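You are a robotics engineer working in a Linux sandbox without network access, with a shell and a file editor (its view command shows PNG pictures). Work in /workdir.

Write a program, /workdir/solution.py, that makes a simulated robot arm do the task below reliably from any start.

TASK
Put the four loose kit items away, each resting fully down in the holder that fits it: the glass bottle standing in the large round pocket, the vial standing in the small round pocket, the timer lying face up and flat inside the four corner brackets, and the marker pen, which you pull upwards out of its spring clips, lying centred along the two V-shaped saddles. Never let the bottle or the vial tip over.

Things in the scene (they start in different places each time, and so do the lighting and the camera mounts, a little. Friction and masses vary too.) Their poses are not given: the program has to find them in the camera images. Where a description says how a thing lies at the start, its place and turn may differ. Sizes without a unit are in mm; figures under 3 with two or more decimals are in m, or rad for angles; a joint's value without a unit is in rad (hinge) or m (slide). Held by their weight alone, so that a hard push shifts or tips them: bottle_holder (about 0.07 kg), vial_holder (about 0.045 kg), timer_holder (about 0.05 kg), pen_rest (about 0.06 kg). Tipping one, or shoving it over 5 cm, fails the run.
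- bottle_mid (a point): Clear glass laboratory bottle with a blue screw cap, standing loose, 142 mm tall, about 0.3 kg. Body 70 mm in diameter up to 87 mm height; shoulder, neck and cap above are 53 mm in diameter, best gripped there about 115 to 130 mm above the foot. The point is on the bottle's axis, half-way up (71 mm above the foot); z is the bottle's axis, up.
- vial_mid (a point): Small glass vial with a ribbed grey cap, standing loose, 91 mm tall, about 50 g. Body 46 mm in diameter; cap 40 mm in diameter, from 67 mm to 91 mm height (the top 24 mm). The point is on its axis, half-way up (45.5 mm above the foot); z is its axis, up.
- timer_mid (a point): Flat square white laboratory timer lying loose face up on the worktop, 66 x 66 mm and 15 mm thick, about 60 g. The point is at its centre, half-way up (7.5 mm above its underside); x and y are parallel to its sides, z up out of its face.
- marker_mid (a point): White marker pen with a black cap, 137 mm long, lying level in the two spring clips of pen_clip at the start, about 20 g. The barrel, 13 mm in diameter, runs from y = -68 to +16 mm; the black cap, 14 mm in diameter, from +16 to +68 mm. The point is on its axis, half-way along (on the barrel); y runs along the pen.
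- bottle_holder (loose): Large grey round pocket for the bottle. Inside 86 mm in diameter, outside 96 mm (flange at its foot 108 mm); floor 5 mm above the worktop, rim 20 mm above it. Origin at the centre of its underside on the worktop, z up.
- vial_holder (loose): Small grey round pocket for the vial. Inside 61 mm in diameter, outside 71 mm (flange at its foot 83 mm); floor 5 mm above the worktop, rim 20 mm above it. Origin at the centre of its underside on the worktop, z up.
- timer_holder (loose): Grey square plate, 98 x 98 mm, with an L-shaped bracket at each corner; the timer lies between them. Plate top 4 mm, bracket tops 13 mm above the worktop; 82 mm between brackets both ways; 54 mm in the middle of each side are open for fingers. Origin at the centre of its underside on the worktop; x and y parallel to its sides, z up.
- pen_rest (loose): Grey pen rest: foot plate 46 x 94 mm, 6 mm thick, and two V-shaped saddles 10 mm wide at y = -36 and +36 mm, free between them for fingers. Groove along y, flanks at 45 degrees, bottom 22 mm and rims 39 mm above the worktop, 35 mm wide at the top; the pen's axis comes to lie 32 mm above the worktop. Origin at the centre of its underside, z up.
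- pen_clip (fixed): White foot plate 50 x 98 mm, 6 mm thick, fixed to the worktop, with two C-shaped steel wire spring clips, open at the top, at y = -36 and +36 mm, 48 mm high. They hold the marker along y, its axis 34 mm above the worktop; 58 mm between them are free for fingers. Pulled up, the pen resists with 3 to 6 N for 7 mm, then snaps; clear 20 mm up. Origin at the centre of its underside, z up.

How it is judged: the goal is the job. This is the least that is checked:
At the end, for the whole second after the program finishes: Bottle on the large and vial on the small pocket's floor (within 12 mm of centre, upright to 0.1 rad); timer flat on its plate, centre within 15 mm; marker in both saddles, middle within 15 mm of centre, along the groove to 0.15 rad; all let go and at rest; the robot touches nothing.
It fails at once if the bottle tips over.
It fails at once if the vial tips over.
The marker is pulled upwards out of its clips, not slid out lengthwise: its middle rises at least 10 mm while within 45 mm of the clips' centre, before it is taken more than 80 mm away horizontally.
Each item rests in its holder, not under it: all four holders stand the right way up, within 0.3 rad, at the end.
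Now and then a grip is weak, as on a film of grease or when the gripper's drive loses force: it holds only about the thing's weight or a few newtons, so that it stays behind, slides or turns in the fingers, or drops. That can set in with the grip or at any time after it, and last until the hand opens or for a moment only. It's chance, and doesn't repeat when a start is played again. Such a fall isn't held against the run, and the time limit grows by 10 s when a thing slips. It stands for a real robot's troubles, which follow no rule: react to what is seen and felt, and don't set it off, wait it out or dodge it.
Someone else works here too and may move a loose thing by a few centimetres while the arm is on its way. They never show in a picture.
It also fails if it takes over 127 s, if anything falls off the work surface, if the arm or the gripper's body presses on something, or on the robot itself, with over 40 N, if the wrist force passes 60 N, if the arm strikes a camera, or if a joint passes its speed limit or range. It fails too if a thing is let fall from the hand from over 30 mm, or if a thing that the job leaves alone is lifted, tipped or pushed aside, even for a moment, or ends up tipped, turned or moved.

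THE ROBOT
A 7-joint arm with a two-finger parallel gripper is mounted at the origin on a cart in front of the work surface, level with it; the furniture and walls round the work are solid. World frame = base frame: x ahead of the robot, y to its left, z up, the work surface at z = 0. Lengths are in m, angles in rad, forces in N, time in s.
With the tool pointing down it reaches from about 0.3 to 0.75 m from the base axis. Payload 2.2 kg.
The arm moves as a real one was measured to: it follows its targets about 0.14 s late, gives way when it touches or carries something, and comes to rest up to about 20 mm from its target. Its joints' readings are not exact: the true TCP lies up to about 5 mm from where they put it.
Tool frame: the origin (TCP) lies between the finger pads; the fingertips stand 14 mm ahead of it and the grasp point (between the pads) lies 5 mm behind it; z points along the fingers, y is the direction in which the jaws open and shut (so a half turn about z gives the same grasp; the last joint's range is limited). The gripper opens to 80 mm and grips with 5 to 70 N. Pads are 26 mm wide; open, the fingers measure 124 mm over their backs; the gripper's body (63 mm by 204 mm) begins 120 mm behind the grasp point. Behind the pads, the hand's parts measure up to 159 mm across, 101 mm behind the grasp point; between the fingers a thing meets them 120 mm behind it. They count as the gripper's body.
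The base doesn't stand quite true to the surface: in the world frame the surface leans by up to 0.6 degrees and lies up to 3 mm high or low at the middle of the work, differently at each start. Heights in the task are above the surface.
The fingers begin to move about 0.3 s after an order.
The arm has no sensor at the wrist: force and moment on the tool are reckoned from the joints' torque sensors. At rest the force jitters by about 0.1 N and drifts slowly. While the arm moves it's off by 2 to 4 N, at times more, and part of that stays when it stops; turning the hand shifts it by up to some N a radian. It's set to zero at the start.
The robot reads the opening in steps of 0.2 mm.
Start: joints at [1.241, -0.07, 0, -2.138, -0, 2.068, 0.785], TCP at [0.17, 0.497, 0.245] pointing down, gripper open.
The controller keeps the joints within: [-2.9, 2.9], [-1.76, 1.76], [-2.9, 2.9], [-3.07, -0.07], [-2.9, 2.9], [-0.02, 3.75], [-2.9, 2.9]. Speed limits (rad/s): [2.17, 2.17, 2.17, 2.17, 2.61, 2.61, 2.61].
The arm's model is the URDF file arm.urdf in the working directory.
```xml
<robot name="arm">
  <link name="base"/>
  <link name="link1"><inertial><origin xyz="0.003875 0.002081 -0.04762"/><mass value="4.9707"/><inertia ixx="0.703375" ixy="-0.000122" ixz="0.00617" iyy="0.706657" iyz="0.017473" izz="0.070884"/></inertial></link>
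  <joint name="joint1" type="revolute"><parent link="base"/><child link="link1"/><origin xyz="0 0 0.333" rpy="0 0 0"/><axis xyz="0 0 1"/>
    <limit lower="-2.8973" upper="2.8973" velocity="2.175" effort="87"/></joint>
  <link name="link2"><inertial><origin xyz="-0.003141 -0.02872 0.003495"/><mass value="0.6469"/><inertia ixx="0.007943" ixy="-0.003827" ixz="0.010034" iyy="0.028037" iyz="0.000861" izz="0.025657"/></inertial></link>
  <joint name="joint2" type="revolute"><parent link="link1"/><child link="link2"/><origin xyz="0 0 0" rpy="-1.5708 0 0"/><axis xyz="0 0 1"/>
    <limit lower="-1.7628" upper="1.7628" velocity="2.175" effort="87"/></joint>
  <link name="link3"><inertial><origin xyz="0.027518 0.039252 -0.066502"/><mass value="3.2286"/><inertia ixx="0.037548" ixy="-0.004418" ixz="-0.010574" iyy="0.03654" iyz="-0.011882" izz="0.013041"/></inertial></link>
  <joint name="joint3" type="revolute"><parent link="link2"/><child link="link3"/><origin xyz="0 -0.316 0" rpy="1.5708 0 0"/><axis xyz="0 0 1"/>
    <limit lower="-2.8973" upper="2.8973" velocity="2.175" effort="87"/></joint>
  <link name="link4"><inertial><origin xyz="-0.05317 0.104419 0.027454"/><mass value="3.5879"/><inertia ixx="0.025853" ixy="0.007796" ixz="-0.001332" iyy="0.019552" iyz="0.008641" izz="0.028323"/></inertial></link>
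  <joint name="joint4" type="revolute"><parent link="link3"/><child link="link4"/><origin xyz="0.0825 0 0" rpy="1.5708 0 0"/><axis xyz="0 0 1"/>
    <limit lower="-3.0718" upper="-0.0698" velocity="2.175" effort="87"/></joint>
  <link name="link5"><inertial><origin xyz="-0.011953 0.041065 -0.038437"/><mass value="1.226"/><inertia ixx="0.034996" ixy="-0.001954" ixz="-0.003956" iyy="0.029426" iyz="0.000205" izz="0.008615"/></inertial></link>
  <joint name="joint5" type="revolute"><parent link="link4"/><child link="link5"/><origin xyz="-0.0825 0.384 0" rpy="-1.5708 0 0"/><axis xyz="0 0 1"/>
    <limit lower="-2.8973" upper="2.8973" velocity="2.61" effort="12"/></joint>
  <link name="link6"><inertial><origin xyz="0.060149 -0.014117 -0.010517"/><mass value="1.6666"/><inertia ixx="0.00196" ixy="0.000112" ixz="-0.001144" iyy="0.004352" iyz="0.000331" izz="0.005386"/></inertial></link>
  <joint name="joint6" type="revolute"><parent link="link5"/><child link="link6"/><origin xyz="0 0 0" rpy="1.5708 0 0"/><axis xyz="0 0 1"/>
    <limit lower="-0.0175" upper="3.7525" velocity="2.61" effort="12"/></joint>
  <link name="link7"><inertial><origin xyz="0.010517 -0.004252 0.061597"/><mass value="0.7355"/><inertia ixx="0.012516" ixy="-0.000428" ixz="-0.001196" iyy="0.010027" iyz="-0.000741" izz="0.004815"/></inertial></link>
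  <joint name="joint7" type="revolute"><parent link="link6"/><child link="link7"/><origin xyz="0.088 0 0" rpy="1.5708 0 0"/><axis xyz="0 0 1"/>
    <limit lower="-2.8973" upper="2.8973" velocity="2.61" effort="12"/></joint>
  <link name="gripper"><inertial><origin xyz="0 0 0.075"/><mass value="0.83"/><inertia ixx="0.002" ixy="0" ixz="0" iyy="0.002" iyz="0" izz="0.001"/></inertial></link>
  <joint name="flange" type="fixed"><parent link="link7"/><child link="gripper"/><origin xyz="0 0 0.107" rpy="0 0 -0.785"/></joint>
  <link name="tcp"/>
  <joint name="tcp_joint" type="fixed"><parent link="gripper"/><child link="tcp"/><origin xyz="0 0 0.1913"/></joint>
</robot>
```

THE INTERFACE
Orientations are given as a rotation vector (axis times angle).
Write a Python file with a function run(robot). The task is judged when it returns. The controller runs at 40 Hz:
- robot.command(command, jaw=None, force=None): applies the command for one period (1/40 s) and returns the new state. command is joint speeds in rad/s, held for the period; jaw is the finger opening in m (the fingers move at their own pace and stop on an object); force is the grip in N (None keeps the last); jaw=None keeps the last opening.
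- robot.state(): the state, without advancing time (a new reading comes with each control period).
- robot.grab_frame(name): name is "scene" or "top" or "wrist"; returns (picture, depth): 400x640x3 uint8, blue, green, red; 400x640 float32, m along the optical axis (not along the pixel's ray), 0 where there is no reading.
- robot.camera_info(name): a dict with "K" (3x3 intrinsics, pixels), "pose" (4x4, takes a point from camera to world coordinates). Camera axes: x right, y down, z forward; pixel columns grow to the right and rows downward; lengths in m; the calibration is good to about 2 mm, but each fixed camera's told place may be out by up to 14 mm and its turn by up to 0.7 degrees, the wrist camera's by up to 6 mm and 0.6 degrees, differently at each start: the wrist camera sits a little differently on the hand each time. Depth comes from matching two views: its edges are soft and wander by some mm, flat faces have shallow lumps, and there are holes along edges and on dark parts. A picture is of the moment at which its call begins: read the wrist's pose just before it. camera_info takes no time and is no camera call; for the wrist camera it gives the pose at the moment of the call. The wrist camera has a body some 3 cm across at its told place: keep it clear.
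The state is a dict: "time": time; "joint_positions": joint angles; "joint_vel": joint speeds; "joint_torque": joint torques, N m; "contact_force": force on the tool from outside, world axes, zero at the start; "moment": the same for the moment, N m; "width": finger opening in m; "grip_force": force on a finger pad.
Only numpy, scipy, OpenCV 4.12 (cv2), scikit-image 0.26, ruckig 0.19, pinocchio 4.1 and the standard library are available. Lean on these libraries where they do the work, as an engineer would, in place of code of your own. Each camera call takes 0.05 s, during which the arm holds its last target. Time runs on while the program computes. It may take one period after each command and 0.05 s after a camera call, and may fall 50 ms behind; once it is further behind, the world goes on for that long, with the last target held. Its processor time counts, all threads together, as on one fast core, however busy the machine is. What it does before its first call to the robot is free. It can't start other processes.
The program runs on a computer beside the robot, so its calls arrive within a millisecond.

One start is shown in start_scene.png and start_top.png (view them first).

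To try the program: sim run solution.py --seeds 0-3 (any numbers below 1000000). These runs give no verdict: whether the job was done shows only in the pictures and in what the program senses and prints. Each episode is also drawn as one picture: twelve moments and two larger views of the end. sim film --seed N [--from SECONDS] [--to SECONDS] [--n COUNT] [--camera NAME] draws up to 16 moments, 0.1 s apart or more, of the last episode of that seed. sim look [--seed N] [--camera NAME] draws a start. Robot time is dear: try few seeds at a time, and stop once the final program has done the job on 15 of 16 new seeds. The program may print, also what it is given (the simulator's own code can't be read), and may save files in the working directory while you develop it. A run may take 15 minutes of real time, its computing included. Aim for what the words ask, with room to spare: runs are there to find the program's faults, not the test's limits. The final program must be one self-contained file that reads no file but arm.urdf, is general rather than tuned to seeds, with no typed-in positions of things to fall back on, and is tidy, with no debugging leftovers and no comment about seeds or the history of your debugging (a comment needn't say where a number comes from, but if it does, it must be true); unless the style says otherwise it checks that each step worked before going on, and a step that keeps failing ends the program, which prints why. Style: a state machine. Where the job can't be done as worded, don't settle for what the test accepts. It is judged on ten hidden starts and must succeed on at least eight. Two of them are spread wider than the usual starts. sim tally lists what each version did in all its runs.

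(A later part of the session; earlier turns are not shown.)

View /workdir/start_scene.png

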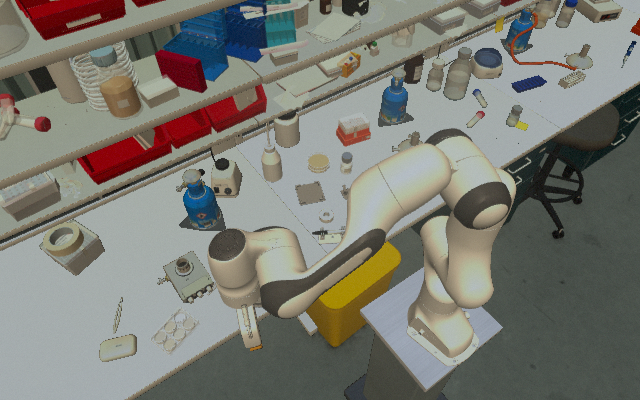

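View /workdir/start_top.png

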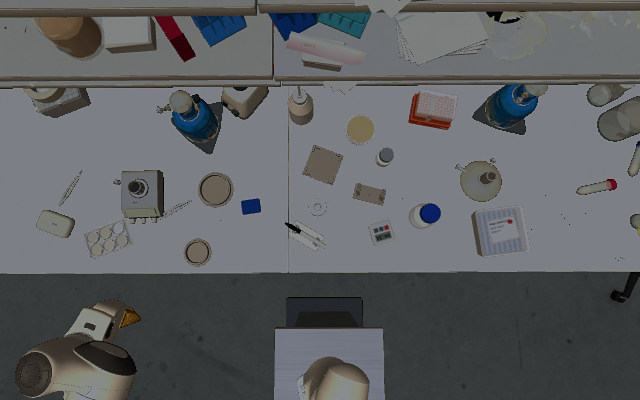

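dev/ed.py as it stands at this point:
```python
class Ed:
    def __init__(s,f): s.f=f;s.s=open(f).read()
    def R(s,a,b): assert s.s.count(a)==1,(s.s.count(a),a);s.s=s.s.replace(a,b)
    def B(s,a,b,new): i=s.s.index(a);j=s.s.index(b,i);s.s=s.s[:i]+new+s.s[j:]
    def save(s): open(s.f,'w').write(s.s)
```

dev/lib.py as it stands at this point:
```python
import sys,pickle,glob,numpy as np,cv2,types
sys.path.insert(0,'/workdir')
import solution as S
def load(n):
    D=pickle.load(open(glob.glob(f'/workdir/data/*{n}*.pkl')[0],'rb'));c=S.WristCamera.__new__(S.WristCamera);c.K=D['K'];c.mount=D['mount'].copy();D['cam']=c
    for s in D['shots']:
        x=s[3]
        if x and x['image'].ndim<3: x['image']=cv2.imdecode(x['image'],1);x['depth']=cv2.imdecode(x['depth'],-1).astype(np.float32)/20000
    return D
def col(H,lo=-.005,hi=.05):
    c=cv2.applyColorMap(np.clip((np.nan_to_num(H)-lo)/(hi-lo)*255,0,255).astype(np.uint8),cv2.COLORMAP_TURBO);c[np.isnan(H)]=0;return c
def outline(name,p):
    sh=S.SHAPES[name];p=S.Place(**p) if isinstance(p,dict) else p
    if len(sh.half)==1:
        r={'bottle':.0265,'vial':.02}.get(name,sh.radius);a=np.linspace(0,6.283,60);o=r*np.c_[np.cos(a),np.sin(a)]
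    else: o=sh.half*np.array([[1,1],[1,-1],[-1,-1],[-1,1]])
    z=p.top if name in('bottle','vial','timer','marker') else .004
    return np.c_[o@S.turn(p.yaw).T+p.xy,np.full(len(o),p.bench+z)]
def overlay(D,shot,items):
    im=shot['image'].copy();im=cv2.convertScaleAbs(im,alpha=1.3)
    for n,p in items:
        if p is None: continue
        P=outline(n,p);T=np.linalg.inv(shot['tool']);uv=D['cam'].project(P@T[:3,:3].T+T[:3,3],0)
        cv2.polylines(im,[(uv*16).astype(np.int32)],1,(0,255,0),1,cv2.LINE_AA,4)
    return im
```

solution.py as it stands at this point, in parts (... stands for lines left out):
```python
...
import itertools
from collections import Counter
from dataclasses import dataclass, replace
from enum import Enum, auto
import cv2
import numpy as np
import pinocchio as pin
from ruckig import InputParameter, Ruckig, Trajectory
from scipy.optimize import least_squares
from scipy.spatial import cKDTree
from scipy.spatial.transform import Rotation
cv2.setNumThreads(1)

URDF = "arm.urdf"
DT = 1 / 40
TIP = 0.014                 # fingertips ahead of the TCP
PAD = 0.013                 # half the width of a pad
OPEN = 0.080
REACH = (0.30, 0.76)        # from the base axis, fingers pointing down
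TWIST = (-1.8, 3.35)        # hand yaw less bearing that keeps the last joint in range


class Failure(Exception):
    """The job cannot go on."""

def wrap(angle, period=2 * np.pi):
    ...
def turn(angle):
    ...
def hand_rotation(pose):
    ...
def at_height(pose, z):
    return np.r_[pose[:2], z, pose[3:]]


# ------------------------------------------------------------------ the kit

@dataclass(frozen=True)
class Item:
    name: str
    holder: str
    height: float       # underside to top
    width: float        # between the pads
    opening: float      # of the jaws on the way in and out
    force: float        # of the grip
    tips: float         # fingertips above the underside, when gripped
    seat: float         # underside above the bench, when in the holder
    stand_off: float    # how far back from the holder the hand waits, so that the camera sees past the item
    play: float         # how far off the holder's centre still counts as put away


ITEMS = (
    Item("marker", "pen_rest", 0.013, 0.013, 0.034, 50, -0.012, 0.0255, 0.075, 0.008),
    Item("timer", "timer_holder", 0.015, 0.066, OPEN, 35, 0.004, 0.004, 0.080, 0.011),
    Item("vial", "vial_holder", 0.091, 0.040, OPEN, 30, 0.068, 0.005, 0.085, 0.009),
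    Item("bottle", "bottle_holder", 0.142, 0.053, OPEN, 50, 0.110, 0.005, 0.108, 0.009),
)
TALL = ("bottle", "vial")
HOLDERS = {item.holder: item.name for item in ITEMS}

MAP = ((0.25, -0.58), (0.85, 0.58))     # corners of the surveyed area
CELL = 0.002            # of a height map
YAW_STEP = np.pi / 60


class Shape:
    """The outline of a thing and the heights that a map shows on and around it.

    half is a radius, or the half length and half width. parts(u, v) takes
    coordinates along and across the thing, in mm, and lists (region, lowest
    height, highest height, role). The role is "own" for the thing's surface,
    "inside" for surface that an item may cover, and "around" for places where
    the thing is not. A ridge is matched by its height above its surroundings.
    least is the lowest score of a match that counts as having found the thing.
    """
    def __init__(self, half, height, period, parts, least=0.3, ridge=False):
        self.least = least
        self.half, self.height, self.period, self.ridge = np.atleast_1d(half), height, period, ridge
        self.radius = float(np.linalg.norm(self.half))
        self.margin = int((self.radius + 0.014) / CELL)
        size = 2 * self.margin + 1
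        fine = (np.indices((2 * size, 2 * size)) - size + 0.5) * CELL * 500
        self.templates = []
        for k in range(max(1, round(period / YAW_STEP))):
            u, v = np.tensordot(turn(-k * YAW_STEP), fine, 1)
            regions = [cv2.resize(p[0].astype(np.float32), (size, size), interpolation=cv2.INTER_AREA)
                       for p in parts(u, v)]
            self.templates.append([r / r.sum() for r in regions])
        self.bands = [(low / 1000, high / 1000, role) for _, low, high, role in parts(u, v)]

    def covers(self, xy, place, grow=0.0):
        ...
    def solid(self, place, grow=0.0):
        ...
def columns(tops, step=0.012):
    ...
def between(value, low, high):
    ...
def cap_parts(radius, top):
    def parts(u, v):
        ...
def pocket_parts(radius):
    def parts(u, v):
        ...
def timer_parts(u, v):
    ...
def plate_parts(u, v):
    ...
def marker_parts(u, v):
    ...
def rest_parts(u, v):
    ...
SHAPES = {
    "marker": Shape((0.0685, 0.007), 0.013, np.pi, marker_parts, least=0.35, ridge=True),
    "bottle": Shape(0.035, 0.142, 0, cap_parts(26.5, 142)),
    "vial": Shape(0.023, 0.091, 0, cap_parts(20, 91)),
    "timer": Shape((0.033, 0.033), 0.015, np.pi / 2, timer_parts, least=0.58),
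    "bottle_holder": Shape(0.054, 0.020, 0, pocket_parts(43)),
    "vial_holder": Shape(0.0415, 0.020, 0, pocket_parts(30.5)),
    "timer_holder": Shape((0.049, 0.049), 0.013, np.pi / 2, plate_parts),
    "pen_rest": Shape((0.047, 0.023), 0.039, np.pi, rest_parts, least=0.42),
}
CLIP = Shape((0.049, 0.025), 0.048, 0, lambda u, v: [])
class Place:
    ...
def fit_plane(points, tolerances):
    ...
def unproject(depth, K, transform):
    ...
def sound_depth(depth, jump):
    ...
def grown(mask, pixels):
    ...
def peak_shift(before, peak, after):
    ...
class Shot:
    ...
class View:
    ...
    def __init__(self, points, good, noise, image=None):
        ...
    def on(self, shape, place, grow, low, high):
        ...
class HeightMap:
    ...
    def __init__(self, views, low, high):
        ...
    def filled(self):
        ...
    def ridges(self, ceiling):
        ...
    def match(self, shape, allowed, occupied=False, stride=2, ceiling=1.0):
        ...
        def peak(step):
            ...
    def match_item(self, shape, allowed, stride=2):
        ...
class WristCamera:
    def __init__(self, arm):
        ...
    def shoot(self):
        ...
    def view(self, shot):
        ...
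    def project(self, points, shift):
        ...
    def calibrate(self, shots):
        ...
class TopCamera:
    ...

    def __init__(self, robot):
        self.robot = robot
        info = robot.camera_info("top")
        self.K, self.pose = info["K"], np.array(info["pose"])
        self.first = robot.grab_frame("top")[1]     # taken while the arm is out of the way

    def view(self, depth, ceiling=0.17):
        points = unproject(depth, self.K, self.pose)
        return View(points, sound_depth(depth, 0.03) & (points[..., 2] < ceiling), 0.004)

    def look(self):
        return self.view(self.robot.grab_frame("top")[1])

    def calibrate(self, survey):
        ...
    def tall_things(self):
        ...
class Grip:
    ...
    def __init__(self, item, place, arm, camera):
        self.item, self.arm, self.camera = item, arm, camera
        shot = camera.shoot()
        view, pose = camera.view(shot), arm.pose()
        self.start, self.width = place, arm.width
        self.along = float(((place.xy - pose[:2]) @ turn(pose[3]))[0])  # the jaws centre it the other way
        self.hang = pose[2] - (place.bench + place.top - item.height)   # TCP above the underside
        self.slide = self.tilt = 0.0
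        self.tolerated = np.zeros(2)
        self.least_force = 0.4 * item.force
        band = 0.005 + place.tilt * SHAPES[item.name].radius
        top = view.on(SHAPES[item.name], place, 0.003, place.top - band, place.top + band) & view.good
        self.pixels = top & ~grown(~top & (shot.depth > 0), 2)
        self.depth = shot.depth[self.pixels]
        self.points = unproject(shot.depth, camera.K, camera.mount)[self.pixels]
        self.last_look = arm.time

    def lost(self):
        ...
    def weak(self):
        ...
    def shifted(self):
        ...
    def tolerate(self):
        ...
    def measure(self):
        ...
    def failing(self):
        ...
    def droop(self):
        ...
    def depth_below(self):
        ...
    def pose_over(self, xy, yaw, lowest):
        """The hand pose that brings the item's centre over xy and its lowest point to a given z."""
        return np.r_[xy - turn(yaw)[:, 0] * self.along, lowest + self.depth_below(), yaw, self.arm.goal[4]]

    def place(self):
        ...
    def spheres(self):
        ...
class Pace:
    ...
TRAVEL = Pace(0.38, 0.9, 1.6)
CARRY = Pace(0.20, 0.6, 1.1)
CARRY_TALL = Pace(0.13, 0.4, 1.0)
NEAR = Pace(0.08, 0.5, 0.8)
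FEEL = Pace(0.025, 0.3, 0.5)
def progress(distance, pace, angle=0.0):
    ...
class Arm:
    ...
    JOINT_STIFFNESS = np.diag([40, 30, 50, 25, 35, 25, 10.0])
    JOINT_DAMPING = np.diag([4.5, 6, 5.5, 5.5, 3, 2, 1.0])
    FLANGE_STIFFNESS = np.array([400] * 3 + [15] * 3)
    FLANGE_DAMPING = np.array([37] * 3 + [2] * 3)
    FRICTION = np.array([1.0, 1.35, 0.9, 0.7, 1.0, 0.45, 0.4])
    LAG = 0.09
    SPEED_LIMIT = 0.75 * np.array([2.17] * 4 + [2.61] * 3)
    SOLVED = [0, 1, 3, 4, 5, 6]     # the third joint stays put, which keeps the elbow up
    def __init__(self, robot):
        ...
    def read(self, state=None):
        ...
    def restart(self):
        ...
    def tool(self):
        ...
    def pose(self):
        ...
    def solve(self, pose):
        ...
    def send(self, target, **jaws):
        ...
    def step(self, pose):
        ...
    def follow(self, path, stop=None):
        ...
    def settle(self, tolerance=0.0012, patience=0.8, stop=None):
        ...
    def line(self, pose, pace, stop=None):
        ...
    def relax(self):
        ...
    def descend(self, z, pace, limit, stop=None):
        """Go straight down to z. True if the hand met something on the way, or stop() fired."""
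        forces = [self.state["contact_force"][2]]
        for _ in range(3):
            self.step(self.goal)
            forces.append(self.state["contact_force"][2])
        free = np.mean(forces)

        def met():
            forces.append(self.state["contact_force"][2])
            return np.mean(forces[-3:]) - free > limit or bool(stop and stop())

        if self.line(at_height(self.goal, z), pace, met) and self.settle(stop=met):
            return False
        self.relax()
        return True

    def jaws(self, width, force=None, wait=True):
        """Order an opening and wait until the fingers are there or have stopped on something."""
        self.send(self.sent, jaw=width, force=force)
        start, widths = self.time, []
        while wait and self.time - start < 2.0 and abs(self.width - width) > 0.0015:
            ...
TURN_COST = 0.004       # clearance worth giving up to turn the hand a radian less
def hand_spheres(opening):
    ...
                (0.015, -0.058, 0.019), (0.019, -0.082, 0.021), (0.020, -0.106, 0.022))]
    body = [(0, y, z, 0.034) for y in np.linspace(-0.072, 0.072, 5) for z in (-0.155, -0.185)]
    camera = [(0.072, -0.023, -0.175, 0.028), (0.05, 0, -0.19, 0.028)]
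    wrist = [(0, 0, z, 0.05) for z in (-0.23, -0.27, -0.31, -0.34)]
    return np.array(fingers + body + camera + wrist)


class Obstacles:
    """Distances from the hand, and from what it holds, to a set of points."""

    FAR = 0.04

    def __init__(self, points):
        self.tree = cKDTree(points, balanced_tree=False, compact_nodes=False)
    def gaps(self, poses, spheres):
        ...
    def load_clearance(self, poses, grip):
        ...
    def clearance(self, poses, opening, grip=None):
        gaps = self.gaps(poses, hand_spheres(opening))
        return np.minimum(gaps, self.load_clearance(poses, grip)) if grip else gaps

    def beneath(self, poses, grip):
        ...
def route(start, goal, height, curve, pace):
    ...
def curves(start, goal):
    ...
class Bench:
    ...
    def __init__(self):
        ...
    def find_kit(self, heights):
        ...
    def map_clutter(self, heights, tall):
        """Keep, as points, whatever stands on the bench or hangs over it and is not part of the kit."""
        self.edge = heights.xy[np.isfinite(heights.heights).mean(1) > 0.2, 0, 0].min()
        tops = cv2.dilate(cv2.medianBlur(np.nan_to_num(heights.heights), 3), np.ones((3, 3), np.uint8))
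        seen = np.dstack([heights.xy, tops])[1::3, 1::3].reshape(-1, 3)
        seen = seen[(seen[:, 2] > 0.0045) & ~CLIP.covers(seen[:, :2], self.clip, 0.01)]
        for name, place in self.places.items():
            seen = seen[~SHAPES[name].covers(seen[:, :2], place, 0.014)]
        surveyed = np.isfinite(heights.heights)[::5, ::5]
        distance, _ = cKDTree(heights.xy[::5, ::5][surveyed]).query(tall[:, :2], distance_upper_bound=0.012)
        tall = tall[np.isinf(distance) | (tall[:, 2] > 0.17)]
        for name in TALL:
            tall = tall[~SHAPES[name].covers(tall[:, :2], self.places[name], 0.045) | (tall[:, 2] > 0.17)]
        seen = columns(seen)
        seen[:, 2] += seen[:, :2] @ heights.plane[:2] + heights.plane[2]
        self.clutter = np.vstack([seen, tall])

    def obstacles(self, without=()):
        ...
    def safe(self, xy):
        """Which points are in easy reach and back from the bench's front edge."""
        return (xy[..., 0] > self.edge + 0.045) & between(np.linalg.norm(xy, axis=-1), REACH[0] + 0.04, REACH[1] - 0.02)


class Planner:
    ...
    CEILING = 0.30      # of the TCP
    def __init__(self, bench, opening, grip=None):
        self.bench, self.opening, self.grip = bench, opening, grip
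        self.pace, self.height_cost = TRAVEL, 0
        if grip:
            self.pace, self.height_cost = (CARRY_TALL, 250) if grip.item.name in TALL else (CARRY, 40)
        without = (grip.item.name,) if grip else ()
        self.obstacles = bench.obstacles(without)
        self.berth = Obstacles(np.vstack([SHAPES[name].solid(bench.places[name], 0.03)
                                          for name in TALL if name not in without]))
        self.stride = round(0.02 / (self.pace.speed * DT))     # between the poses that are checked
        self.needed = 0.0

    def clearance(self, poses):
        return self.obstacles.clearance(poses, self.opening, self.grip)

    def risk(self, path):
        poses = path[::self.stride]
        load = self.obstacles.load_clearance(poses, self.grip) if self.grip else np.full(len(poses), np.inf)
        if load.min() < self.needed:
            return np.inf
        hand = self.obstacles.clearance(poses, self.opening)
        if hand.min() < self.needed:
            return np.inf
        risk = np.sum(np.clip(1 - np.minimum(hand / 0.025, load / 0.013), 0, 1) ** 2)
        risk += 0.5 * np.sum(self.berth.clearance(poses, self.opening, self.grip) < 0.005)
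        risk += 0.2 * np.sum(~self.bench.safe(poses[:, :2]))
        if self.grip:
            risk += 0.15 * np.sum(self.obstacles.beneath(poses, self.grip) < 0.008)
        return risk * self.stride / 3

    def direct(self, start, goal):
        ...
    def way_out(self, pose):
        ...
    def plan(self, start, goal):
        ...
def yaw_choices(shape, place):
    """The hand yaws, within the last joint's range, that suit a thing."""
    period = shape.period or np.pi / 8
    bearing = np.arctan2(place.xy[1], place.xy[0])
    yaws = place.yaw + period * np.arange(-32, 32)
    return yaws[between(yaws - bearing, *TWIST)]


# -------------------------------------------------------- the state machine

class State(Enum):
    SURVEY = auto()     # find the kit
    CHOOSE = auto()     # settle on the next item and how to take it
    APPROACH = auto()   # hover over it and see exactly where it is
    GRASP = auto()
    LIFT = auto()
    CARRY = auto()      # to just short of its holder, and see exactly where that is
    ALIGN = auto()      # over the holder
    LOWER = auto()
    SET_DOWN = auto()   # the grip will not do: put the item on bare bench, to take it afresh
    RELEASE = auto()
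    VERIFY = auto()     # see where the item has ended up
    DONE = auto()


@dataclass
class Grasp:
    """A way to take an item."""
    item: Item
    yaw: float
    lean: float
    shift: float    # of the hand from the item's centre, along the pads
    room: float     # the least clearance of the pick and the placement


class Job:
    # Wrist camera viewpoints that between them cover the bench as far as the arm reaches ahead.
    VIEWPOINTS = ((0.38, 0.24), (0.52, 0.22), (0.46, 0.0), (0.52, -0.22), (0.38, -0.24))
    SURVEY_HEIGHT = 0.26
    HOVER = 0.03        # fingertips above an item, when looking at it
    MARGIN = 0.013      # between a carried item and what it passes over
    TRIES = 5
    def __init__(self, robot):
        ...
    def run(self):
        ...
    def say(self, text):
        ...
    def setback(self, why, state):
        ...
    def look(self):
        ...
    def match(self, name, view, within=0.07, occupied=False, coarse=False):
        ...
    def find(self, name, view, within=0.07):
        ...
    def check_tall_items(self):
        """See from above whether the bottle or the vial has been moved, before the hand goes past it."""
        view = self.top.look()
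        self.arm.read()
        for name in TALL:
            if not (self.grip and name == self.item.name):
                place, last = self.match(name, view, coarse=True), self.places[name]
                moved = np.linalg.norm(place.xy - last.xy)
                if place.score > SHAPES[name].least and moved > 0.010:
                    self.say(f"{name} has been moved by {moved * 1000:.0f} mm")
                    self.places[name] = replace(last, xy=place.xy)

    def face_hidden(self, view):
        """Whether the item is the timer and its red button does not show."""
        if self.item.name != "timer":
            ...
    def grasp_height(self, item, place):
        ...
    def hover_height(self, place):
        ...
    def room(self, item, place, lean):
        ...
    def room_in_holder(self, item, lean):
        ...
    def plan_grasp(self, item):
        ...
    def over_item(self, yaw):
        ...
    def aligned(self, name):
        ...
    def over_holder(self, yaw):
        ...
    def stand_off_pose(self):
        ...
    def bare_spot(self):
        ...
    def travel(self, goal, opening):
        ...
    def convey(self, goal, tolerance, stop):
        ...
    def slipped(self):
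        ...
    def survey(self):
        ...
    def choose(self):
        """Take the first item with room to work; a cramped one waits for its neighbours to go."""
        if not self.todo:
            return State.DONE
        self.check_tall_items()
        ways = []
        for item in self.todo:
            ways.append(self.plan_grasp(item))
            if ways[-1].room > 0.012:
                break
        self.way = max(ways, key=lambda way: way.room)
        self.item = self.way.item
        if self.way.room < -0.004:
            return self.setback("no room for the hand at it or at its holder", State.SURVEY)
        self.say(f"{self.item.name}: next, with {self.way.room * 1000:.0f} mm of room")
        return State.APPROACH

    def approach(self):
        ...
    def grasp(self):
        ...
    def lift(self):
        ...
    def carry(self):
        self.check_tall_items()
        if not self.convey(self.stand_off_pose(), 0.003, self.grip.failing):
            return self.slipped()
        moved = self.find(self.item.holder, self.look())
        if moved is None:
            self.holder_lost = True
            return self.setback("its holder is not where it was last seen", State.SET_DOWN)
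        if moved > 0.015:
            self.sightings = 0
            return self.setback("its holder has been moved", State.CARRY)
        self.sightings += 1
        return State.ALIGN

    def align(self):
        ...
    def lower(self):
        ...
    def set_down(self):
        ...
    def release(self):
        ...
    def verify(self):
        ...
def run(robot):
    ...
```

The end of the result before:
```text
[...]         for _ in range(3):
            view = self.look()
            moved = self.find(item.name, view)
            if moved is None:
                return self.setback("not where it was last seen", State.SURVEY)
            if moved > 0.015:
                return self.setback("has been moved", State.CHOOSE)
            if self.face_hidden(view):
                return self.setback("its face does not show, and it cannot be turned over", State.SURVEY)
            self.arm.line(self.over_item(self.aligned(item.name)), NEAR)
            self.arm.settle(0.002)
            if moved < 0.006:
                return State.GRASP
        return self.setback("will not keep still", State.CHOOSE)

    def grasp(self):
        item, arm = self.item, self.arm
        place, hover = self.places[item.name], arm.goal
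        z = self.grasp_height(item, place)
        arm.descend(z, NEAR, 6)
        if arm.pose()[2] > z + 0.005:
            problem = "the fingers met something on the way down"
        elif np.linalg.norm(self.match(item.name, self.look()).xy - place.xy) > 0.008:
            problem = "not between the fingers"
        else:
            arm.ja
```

```bash
cd /workdir; python - <<'E'
import sys;sys.path.insert(0,'dev')
from ed import Ed
e=Ed('solution.py');R,B=e.R,e.B
R("REACH = (0.30, 0.76)        # from the base axis, fingers pointing down","REACH = (0.30, 0.78)        # from the base axis, at the very most")
R('''        return (xy[..., 0] > self.edge + 0.045) & between(np.linalg.norm(xy, axis=-1), REACH[0] + 0.04, REACH[1] - 0.02)''',
'''        radius = np.linalg.norm(xy, axis=-1)
        return (xy[..., 0] > self.edge + 0.045) & between(radius, REACH[0] + 0.04, REACH[1] - 0.04)''')
R("(0.52, 0.22), (0.46, 0.0), (0.52, -0.22)","(0.545, 0.22), (0.47, 0.0), (0.545, -0.22)")
R('''class Obstacles:''','''def spare_reach(poses):
    """How much further the wrist could go from the shoulder before the elbow is all but straight."""
    wrist = poses[:, :3] - 0.298 * hand_rotation(poses)[:, :, 2]
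    return 0.71 - np.hypot(np.linalg.norm(wrist[:, :2], axis=1) - 0.088, wrist[:, 2] - 0.333)


class Obstacles:''')
R("        gaps = self.gaps(poses, hand_spheres(opening))\n","        gaps = np.minimum(self.gaps(poses, hand_spheres(opening)), spare_reach(poses))\n")
R("        self.start, self.width = place, arm.width\n","        self.start, self.width, self.lean = place, arm.width, arm.goal[4]\n")
R("lowest + self.depth_below(), yaw, self.arm.goal[4]]","lowest + self.depth_below(), yaw, self.lean]")
R("TRIES = 5","TRIES = 6")
R('''        if not self.todo:
            return State.DONE
        self.check_tall_items()
''','''        self.check_tall_items()
        if not self.todo:
            return State.DONE
''')
R('''xy=place.xy)

''','''xy=place.xy)
                    if moved > 0.015:
                        self.todo = [item for item in ITEMS if item in self.todo or item.name == name]

''')
R('''        """See from above whether the bottle or the vial has been moved, before the hand goes past it."""''','''        """See from above whether the bottle or the vial has been moved, and so has to be put away (again)."""''')
R('''"""Go straight down to z. True if the hand met something on the way, or stop() fired."""''','''"""Go straight down to z, or until the hand meets a force over the limit or stop() fires."""''')
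R('''        if self.line(at_height(self.goal, z), pace, met) and self.settle(stop=met):
            return False
        self.relax()
        return True
''','''        if not (self.line(at_height(self.goal, z), pace, met) and self.settle(stop=met)):
            self.relax()
''')
R('''        self.least = least
        self.half, self.height, self.period, self.ridge = np.atleast_1d(half), height, period, ridge
''','''        self.half, self.height, self.period = np.atleast_1d(half), height, period
        self.least, self.ridge = least, ridge
''')
R("    half is a radius, or the half length and half width. parts(u, v) takes\n","    half is a radius, or the half length and half width; period is the turn after\n    which the outline repeats, 0 for a round one. parts(u, v) takes\n")
R("    def view(self, depth, ceiling=0.17):\n        points = unproject(depth, self.K, self.pose)\n        return View(points, sound_depth(depth, 0.03) & (points[..., 2] < ceiling), 0.004)","    def view(self, depth):\n        points = unproject(depth, self.K, self.pose)\n        return View(points, sound_depth(depth, 0.03) & (points[..., 2] < ABOVE_KIT), 0.004)")
e.s=e.s.replace("tall[:, 2] > 0.17","tall[:, 2] > ABOVE_KIT")
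R('TALL = ("bottle", "vial")\n','TALL = ("bottle", "vial")\nABOVE_KIT = 0.17        # a height that no part of the kit reaches\n')
R("self.stride = round(0.02 / (self.pace.speed * DT))     # between the poses that are checked","self.stride = round(0.02 / (self.pace.speed * DT))      # between the poses that are checked")
R("        self.needed = 0.0\n","        self.needed = 0.0       # the least clearance that a path may have\n")
R("    def risk(self, path):\n","    def risk(self, path):\n        \"\"\"What a path's close passes cost; infinite if it is blocked.\"\"\"\n")
e.save()
E
awk 'length>120{print FNR}' solution.py; sim run solution.py --seeds 100-103
```

```text
seed 100: ran (69.02 s, 4.37 s of it while the program computed)
  peaks (forces smoothed over 0.04 s; joint_speed as a share of its limit): {'wrist_N': 7.35, 'joint_speed': 0.61}
  printed:
       7.1 s  moved the wrist camera's told place by [2.6 0.4 3.2] mm
       8.8 s  marker: next, with 39 mm of room
      24.8 s  marker: put away, 1.4 mm off centre, -0.2 mm above its seat, tilted 0.01 and turned 0.02 rad
      25.1 s  timer: next, with 37 mm of room
      37.5 s  timer: put away, 1.0 mm off centre, 0.7 mm above its seat, tilted 0.00 and turned 0.01 rad
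      37.7 s  vial: next, with 40 mm of room
      52.3 s  vial: put away, 1.8 mm off centre, 0.6 mm above its seat, tilted 0.04 and turned 0.00 rad
      52.4 s  bottle: next, with 40 mm of room
      67.7 s  bottle: put away, 0.3 mm off centre, 1.4 mm above its seat, tilted 0.00 and turned 0.00 rad
      67.7 s  all four items are in their holders
seed 101: ran (73.42 s, 4.42 s of it while the program computed)
  peaks (forces smoothed over 0.04 s; joint_speed as a share of its limit): {'wrist_N': 6.83, 'joint_speed': 0.77}
  printed:
       7.1 s  moved the wrist camera's told place by [ 1.6 -0.4  5.1] mm
       8.8 s  marker: next, with 40 mm of room
      28.3 s  marker: put away, 1.5 mm off centre, -0.3 mm above its seat, tilted 0.01 and turned 0.02 rad
      28.7 s  timer: next, with 40 mm of room
      41.6 s  timer: put away, 0.9 mm off centre, 0.7 mm above its seat, tilted 0.00 and turned 0.01 rad
      41.8 s  vial: next, with 40 mm of room
      56.9 s  vial: put away, 1.7 mm off centre, 0.6 mm above its seat, tilted 0.03 and turned 0.00 rad
      57.0 s  bottle: next, with 40 mm of room
      72.1 s  bottle: put away, 3.4 mm off centre, 1.4 mm above its seat, tilted 0.01 and turned 0.00 rad
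      72.1 s  all four items are in their holders
seed 102: ran (70.54 s, 4.32 s of it while the program computed)
  peaks (forces smoothed over 0.04 s; joint_speed as a share of its limit): {'wrist_N': 6.91, 'joint_speed': 0.62}; upsets: ['bottle was moved 26 mm at 10.6 s']
  printed:
       7.1 s  moved the wrist camera's told place by [-3.3  0.7 -1.5] mm
       8.8 s  marker: next, with 40 mm of room
      15.6 s  bottle has been moved by 30 mm
      23.7 s  marker: put away, 1.0 mm off centre, -0.2 mm above its seat, tilted 0.00 and turned 0.02 rad
      24.0 s  timer: next, with 40 mm of room
      36.8 s  timer: put away, 1.1 mm off centre, 0.6 mm above its seat, tilted 0.00 and turned 0.01 rad
      37.0 s  vial: next, with 40 mm of room
      53.0 s  vial: put away, 2.9 mm off centre, 0.5 mm above its seat, tilted 0.03 and turned 0.00 rad
      53.0 s  bottle: next, with 40 mm of room
      69.2 s  bottle: put away, 1.6 mm off centre, 1.1 mm above its seat, tilted 0.01 and turned 0.00 rad
      69.2 s  all four items are in their holders
seed 103: ran (65.5 s, 4.35 s of it while the program computed)
  peaks (forces smoothed over 0.04 s; joint_speed as a share of its limit): {'wrist_N': 7.93, 'joint_speed': 0.62}; upsets: ['bottle was moved 18 mm at 5.1 s']
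  printed:
       7.1 s  moved the wrist camera's told place by [ 2.  -2.8  2. ] mm
       8.8 s  marker: next, with 40 mm of room
      24.5 s  marker: put away, 1.9 mm off centre, -0.2 mm above its seat, tilted 0.00 and turned 0.02 rad
      24.8 s  timer: next, with 40 mm of room
      37.0 s  timer: put away, 0.9 mm off centre, 0.6 mm above its seat, tilted 0.01 and turned 0.00 rad
      37.2 s  vial: next, with 40 mm of room
      51.3 s  vial: put away, 2.0 mm off centre, 0.5 mm above its seat, tilted 0.02 and turned 0.00 rad
      51.3 s  bottle: next, with 40 mm of room
      64.2 s  bottle: put away, 0.5 mm off centre, 1.3 mm above its seat, tilted 0.00 and turned 0.00 rad
      64.2 s  all four items are in their holders
seed 100 drawn, picture: /workdir/pics/film_33_100.png
seed 101 drawn, picture: /workdir/pics/film_33_101.png
seed 102 drawn, picture: /workdir/pics/film_33_102.png
seed 103 drawn, picture: /workdir/pics/film_33_103.png
4 run
```

```bash
cd /workdir; sim run solution.py --seeds 104-107 | grep -v "next, with [2-4]\|drawn\|told"; sim run solution.py --seeds 108-111 | grep -v "next, with [2-4]\|drawn\|told"
```

```text
seed 104: ran (83.32 s, 5.69 s of it while the program computed)
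  peaks (forces smoothed over 0.04 s; joint_speed as a share of its limit): {'wrist_N': 6.87, 'joint_speed': 0.69}
  printed:
       8.8 s  marker: next, with 18 mm of room
      14.8 s  marker: slid 0 mm and turned 0.00 rad in a grip of 1 N, and stayed behind
      29.1 s  marker: put away, 1.3 mm off centre, -0.3 mm above its seat, tilted 0.00 and turned 0.00 rad
      36.1 s  timer: the jaws closed to 65 mm with 6 N
      40.0 s  timer: slid 0 mm and turned -0.00 rad in a grip of 11 N
      52.2 s  timer: put away, 0.7 mm off centre, 0.6 mm above its seat, tilted 0.00 and turned 0.00 rad
      69.7 s  vial: put away, 1.7 mm off centre, 0.4 mm above its seat, tilted 0.02 and turned 0.00 rad
      82.0 s  bottle: put away, 0.4 mm off centre, 0.9 mm above its seat, tilted 0.01 and turned 0.00 rad
      82.0 s  all four items are in their holders
seed 105: ran (75.36 s, 4.43 s of it while the program computed)
  peaks (forces smoothed over 0.04 s; joint_speed as a share of its limit): {'wrist_N': 9.18, 'joint_speed': 0.62}; upsets: ['bottle was moved 29 mm at 10.9 s']
  printed:
      15.6 s  bottle has been moved by 27 mm
      24.8 s  marker: put away, 0.3 mm off centre, 0.1 mm above its seat, tilted 0.01 and turned 0.00 rad
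      41.1 s  timer: put away, 1.0 mm off centre, 0.7 mm above its seat, tilted 0.00 and turned 0.01 rad
      55.4 s  vial: put away, 2.5 mm off centre, 0.6 mm above its seat, tilted 0.04 and turned 0.00 rad
      74.0 s  bottle: put away, 2.2 mm off centre, 1.4 mm above its seat, tilted 0.00 and turned 0.00 rad
      74.1 s  all four items are in their holders
seed 106: ran (70.45 s, 4.83 s of it while the program computed)
  peaks (forces smoothed over 0.04 s; joint_speed as a share of its limit): {'wrist_N': 6.43, 'joint_speed': 0.63}
  printed:
      24.1 s  marker: put away, 0.5 mm off centre, -0.3 mm above its seat, tilted 0.00 and turned 0.01 rad
      24.4 s  timer: next, with 19 mm of room
      36.2 s  timer: put away, 0.3 mm off centre, 0.6 mm above its seat, tilted 0.00 and turned 0.02 rad
      53.7 s  vial: put away, 1.7 mm off centre, 0.2 mm above its seat, tilted 0.02 and turned 0.00 rad
      69.1 s  bottle: put away, 1.3 mm off centre, 0.7 mm above its seat, tilted 0.00 and turned 0.00 rad
      69.2 s  all four items are in their holders
seed 107: ran (68.46 s, 4.96 s of it while the program computed)
  peaks (forces smoothed over 0.04 s; joint_speed as a share of its limit): {'wrist_N': 7.09, 'joint_speed': 0.65}
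  printed:
      23.7 s  timer: put away, 1.2 mm off centre, 0.7 mm above its seat, tilted 0.00 and turned 0.02 rad
      38.6 s  vial: put away, 0.8 mm off centre, 0.6 mm above its seat, tilted 0.03 and turned 0.00 rad
      49.7 s  bottle: put away, 0.5 mm off centre, 1.3 mm above its seat, tilted 0.01 and turned 0.00 rad
      66.8 s  marker: put away, 0.2 mm off centre, -0.2 mm above its seat, tilted 0.01 and turned 0.02 rad
      67.2 s  all four items are in their holders
4 run
seed 108: ran (70.2 s, 4.22 s of it while the program computed)
  peaks (forces smoothed over 0.04 s; joint_speed as a share of its limit): {'wrist_N': 6.93, 'joint_speed': 0.63}; upsets: ['bottle was moved 27 mm at 4.9 s']
  printed:
      25.5 s  marker: put away, 1.0 mm off centre, -0.0 mm above its seat, tilted 0.00 and turned 0.03 rad
      39.6 s  timer: put away, 0.4 mm off centre, 0.7 mm above its seat, tilted 0.00 and turned 0.01 rad
      55.1 s  vial: put away, 1.0 mm off centre, 0.9 mm above its seat, tilted 0.03 and turned 0.00 rad
      68.8 s  bottle: put away, 0.9 mm off centre, 1.8 mm above its seat, tilted 0.01 and turned 0.00 rad
      68.9 s  all four items are in their holders
seed 109: ran (69.34 s, 4.19 s of it while the program computed)
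  peaks (forces smoothed over 0.04 s; joint_speed as a share of its limit): {'wrist_N': 8.67, 'joint_speed': 0.55}
  printed:
      25.6 s  timer: put away, 1.2 mm off centre, 0.6 mm above its seat, tilted 0.00 and turned 0.02 rad
      39.6 s  vial: put away, 2.0 mm off centre, 0.4 mm above its seat, tilted 0.03 and turned 0.00 rad
      53.9 s  marker: put away, 1.3 mm off centre, -0.3 mm above its seat, tilted 0.01 and turned 0.00 rad
      68.0 s  bottle: put away, 1.8 mm off centre, 1.0 mm above its seat, tilted 0.00 and turned 0.00 rad
      68.0 s  all four items are in their holders
seed 110: ran (74.78 s, 4.43 s of it while the program computed)
  peaks (forces smoothed over 0.04 s; joint_speed as a share of its limit): {'wrist_N': 6.61, 'joint_speed': 0.61}
  printed:
      23.9 s  marker: put away, 1.6 mm off centre, -0.0 mm above its seat, tilted 0.01 and turned 0.01 rad
      39.7 s  timer: put away, 0.3 mm off centre, 0.7 mm above its seat, tilted 0.00 and turned 0.01 rad
      45.8 s  vial: the jaws closed to 37 mm with 7 N
      57.4 s  vial: put away, 1.7 mm off centre, 0.9 mm above its seat, tilted 0.04 and turned 0.00 rad
      73.4 s  bottle: put away, 0.6 mm off centre, 1.7 mm above its seat, tilted 0.00 and turned 0.00 rad
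      73.5 s  all four items are in their holders
seed 111: ran (73.12 s, 4.44 s of it while the program computed)
  peaks (forces smoothed over 0.04 s; joint_speed as a share of its limit): {'wrist_N': 6.95, 'joint_speed': 0.62}
  printed:
      25.9 s  marker: put away, 1.6 mm off centre, -0.3 mm above its seat, tilted 0.01 and turned 0.01 rad
      40.9 s  timer: put away, 1.1 mm off centre, 0.6 mm above its seat, tilted 0.00 and turned 0.01 rad
      46.5 s  vial: the grip faltered, but it has not moved
      56.9 s  vial: put away, 0.6 mm off centre, 0.3 mm above its seat, tilted 0.02 and turned 0.00 rad
      71.8 s  bottle: put away, 0.6 mm off centre, 0.7 mm above its seat, tilted 0.00 and turned 0.00 rad
      71.8 s  all four items are in their holders
4 run
```

```bash
cd /workdir; sim run solution.py --seeds 112-115 | grep -v "next, with [2-4]\|drawn\|told"; sim film --seed 107 --camera top --from 0 --to 68.4 --n 2; python -c "
import cv2,glob,os
f=max(glob.glob('pics/part_*'),key=os.path.getmtime);print(f,cv2.imread(f).shape)"
```

```text
seed 112: ran (74.35 s, 4.85 s of it while the program computed)
  peaks (forces smoothed over 0.04 s; joint_speed as a share of its limit): {'wrist_N': 7.27, 'joint_speed': 0.61}
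  printed:
      16.1 s  marker: the grip faltered, but it has not moved
      24.9 s  marker: put away, 0.8 mm off centre, -0.0 mm above its seat, tilted 0.01 and turned 0.00 rad
      30.0 s  timer: slid 0 mm and turned 0.00 rad in a grip of 3 N
      38.0 s  timer: slid 0 mm and turned 0.00 rad in a grip of 7 N
      41.9 s  timer: put away, 0.6 mm off centre, 0.6 mm above its seat, tilted 0.00 and turned 0.01 rad
      57.0 s  vial: put away, 1.8 mm off centre, 0.7 mm above its seat, tilted 0.02 and turned 0.00 rad
      73.0 s  bottle: put away, 1.1 mm off centre, 1.4 mm above its seat, tilted 0.00 and turned 0.00 rad
      73.0 s  all four items are in their holders
seed 113: ran (77.08 s, 4.58 s of it while the program computed)
  peaks (forces smoothed over 0.04 s; joint_speed as a share of its limit): {'wrist_N': 7.05, 'joint_speed': 0.63}
  printed:
      25.8 s  marker: put away, 0.7 mm off centre, -0.3 mm above its seat, tilted 0.01 and turned 0.01 rad
      38.0 s  timer: put away, 1.0 mm off centre, 0.6 mm above its seat, tilted 0.00 and turned 0.00 rad
      56.4 s  vial: put away, 1.4 mm off centre, 0.3 mm above its seat, tilted 0.04 and turned 0.00 rad
      75.7 s  bottle: put away, 2.0 mm off centre, 0.7 mm above its seat, tilted 0.00 and turned 0.00 rad
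      75.8 s  all four items are in their holders
seed 114: ran (68.24 s, 4.37 s of it while the program computed)
  peaks (forces smoothed over 0.04 s; joint_speed as a share of its limit): {'wrist_N': 7.06, 'joint_speed': 0.52}
  printed:
      23.9 s  marker: put away, 0.5 mm off centre, -0.2 mm above its seat, tilted 0.00 and turned 0.01 rad
      37.4 s  timer: put away, 0.8 mm off centre, 0.7 mm above its seat, tilted 0.00 and turned 0.02 rad
      51.9 s  vial: put away, 1.2 mm off centre, 0.6 mm above its seat, tilted 0.03 and turned 0.00 rad
      66.9 s  bottle: put away, 2.0 mm off centre, 1.5 mm above its seat, tilted 0.01 and turned 0.00 rad
      66.9 s  all four items are in their holders
seed 115: ran (73.18 s, 4.53 s of it while the program computed)
  peaks (forces smoothed over 0.04 s; joint_speed as a share of its limit): {'wrist_N': 7.44, 'joint_speed': 0.53}
  printed:
      22.1 s  timer: put away, 1.1 mm off centre, 0.6 mm above its seat, tilted 0.00 and turned 0.01 rad
      37.0 s  vial: put away, 1.0 mm off centre, 0.5 mm above its seat, tilted 0.04 and turned 0.00 rad
      52.6 s  bottle: put away, 0.8 mm off centre, 1.3 mm above its seat, tilted 0.01 and turned 0.00 rad
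      52.6 s  marker: next, with -2 mm of room
      71.5 s  marker: put away, 1.0 mm off centre, -0.1 mm above its seat, tilted 0.01 and turned 0.01 rad
      71.9 s  all four items are in their holders
4 run
picture: /workdir/pics/part_7_107.png
pics/part_7_107.png (450, 1200, 3)
```

```bash
cd /workdir; cat > dev/ends.py <<'E'
import subprocess,cv2,numpy as np
o=[]
for s in range(100,116):
    f=subprocess.run(f'sim film --seed {s} --camera top --from 0 --to 200 --n 2',shell=True,capture_output=True,text=True).stdout.split()[-1]
    I=cv2.imread(f);a,b=I[:,:600],I[:,600:];d=cv2.absdiff(a,b).max(-1)>25
    c=b.copy();k=cv2.morphologyEx(d.astype(np.uint8),cv2.MORPH_GRADIENT,np.ones((2,2),np.uint8))>0;c[k]=(0,0,255)
    o.append(cv2.resize(c[85:320,70:540],None,fx=1.05,fy=1.05))
cv2.imwrite('pics/a.png',np.vstack([np.hstack(o[k:k+4]) for k in range(0,16,4)]))
E
python dev/ends.py; sim film --seed 115 --from 55 --to 63 --n 8 --camera wrist;  cp $(ls -t pics/part_* | head -1) pics/b.png
```

View /workdir/pics/a.png

View /workdir/pics/b.png

```text
picture: /workdir/pics/part_24_115.png
```

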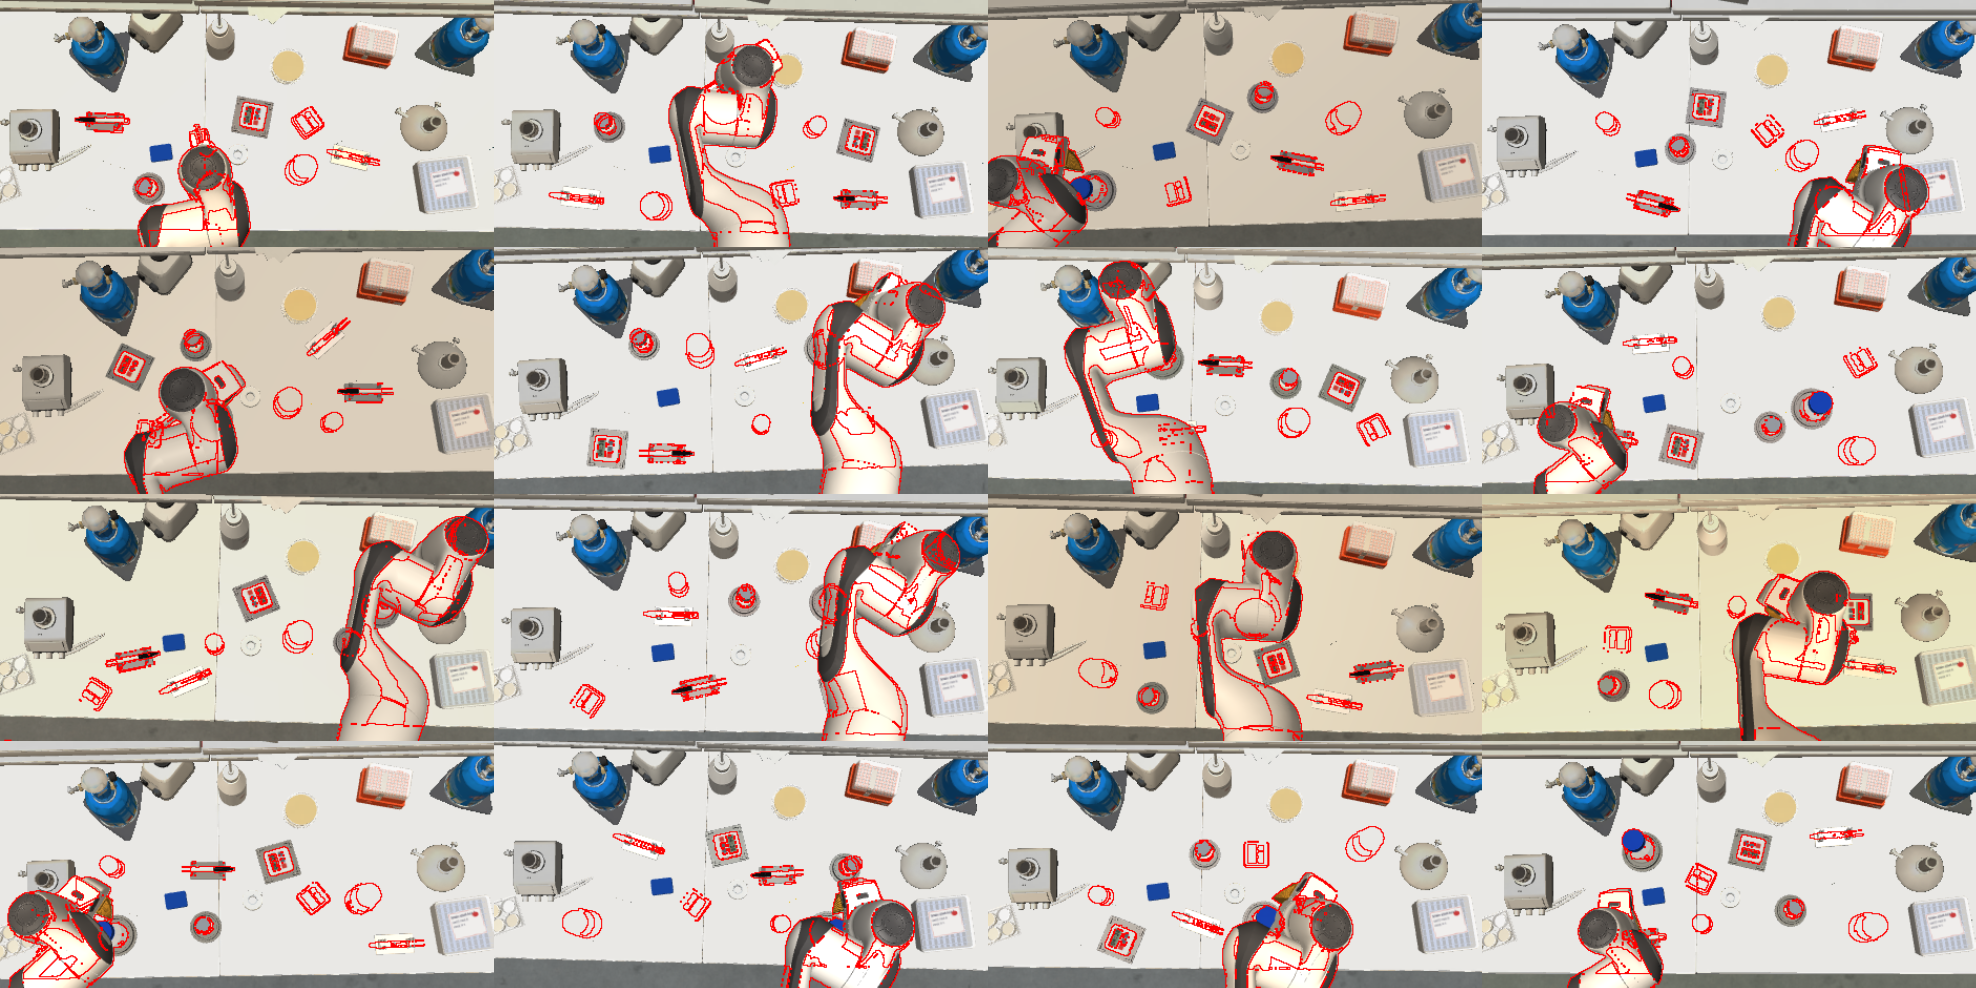

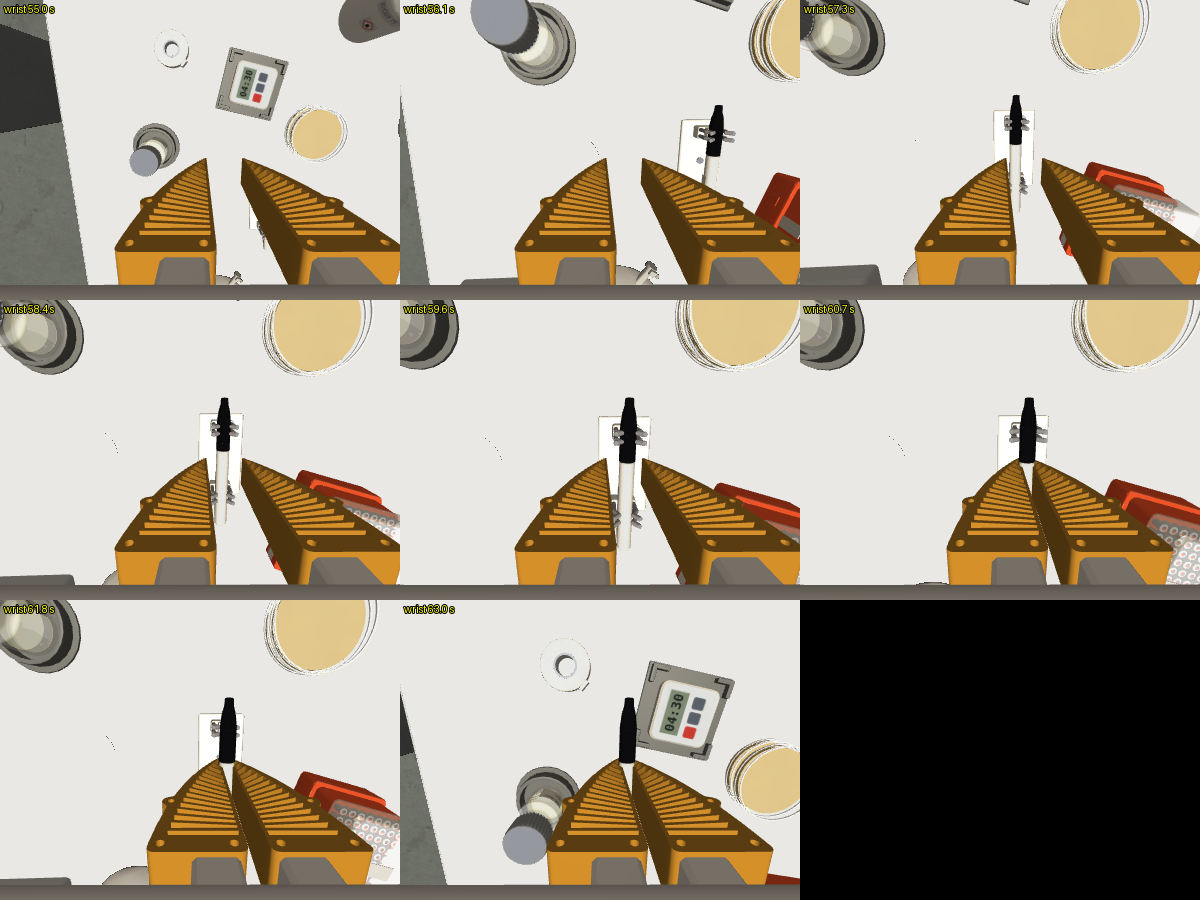

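```bash
cd /workdir; cat > dev/v13.py <<'E'
from lib import *
np.set_printoptions(precision=3,suppress=True,linewidth=200)
for n in ('899714','823127'):
  D=pickle.load(open(glob.glob(f'data/*{n}*')[0],'rb'));C=D['clutter'];ob=S.Obstacles(C);sp=S.hand_spheres(.034)
  for lo,hi in((.24,.36),(.44,.56)):
    Q=C[S.between(C[:,2],lo,hi)&S.between(C[:,1],-.35,0)];print('shelf',Q[:,0].min().round(3),np.percentile(Q[Q[:,0]<Q[:,0].min()+.02,2],[0,10,50,100]))
  for y in (-.27,0,.2):
   for x in (.66,.68,.70):
    o=[]
    for z in (.03,.063,.075,.085):
      p=np.array([[x,y,z,1.57,0]]);g=[ob.gaps(p,sp[k:k+1])[0] for k in range(len(sp))];k=np.argmin(g);o.append('%4.0f (z%.2f)'%(g[k]*1e3,sp[k,2]))
    print(y,x,*o,'reach %.0f'%(S.spare_reach(p)[0]*1e3))
K,p0,d,p1=D['top'];P=S.unproject(d,K,p1)[S.sound_depth(d,.03)];r=np.hypot(P[:,0]-.17,P[:,1]-.497)
for a in (0,.02,.03,.04,.05): print('wrist top over tcp, r',a,np.percentile(P[S.between(r,a,a+.01),2],[50,90])-.245)
E
python dev/v13.py
```

```text
shelf 0.765 [0.249 0.277 0.304 0.356]
shelf 0.711 [0.44  0.467 0.501 0.547]
-0.27 0.66   40 (z0.00)   29 (z-0.18)   23 (z-0.18)   19 (z-0.18) reach 83
-0.27 0.68   37 (z-0.18)   13 (z-0.18)    5 (z-0.18)    0 (z-0.18) reach 64
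-0.27 0.7   23 (z-0.06)    2 (z-0.18)   -7 (z-0.18)  -16 (z-0.18) reach 46
0 0.66   32 (z-0.18)   18 (z-0.18)   14 (z-0.18)   12 (z-0.18) reach 136
0 0.68   20 (z-0.18)    2 (z-0.18)   -4 (z-0.18)   -8 (z-0.18) reach 116
0 0.7   14 (z-0.18)   -9 (z-0.34)  -17 (z-0.18)  -26 (z-0.18) reach 96
0.2 0.66   38 (z-0.18)   27 (z-0.18)   25 (z-0.18)   23 (z-0.34) reach 106
0.2 0.68   20 (z-0.18)    9 (z-0.18)    7 (z-0.18)    6 (z-0.34) reach 87
0.2 0.7    5 (z-0.18)   -9 (z-0.18)   -9 (z-0.18)   -8 (z-0.15) reach 68
shelf 0.764 [0.251 0.277 0.307 0.358]
shelf 0.708 [0.44  0.48  0.502 0.547]
-0.27 0.66   40 (z0.00)   29 (z-0.18)   24 (z-0.18)   22 (z-0.18) reach 83
-0.27 0.68   23 (z-0.18)   13 (z-0.18)    6 (z-0.18)    3 (z-0.18) reach 64
-0.27 0.7   10 (z-0.18)   -2 (z-0.18)   -8 (z-0.18)  -14 (z-0.18) reach 46
0 0.66   28 (z-0.18)   17 (z-0.18)   16 (z-0.18)   12 (z-0.18) reach 136
0 0.68   14 (z-0.18)   -2 (z-0.18)   -3 (z-0.18)   -5 (z-0.18) reach 116
0 0.7    4 (z-0.18)  -20 (z-0.18)  -21 (z-0.18)  -21 (z-0.18) reach 96
0.2 0.66   37 (z-0.18)   25 (z-0.18)   21 (z-0.18)   19 (z-0.18) reach 106
0.2 0.68   22 (z-0.18)    6 (z-0.18)    3 (z-0.18)    0 (z-0.18) reach 87
0.2 0.7   11 (z-0.18)  -12 (z-0.18)  -17 (z-0.18)  -16 (z-0.18) reach 68
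wrist top over tcp, r 0 [0.369 0.372]
wrist top over tcp, r 0.02 [0.37  0.374]
wrist top over tcp, r 0.03 [0.363 0.371]
wrist top over tcp, r 0.04 [0.323 0.362]
wrist top over tcp, r 0.05 [0.311 0.356]
```

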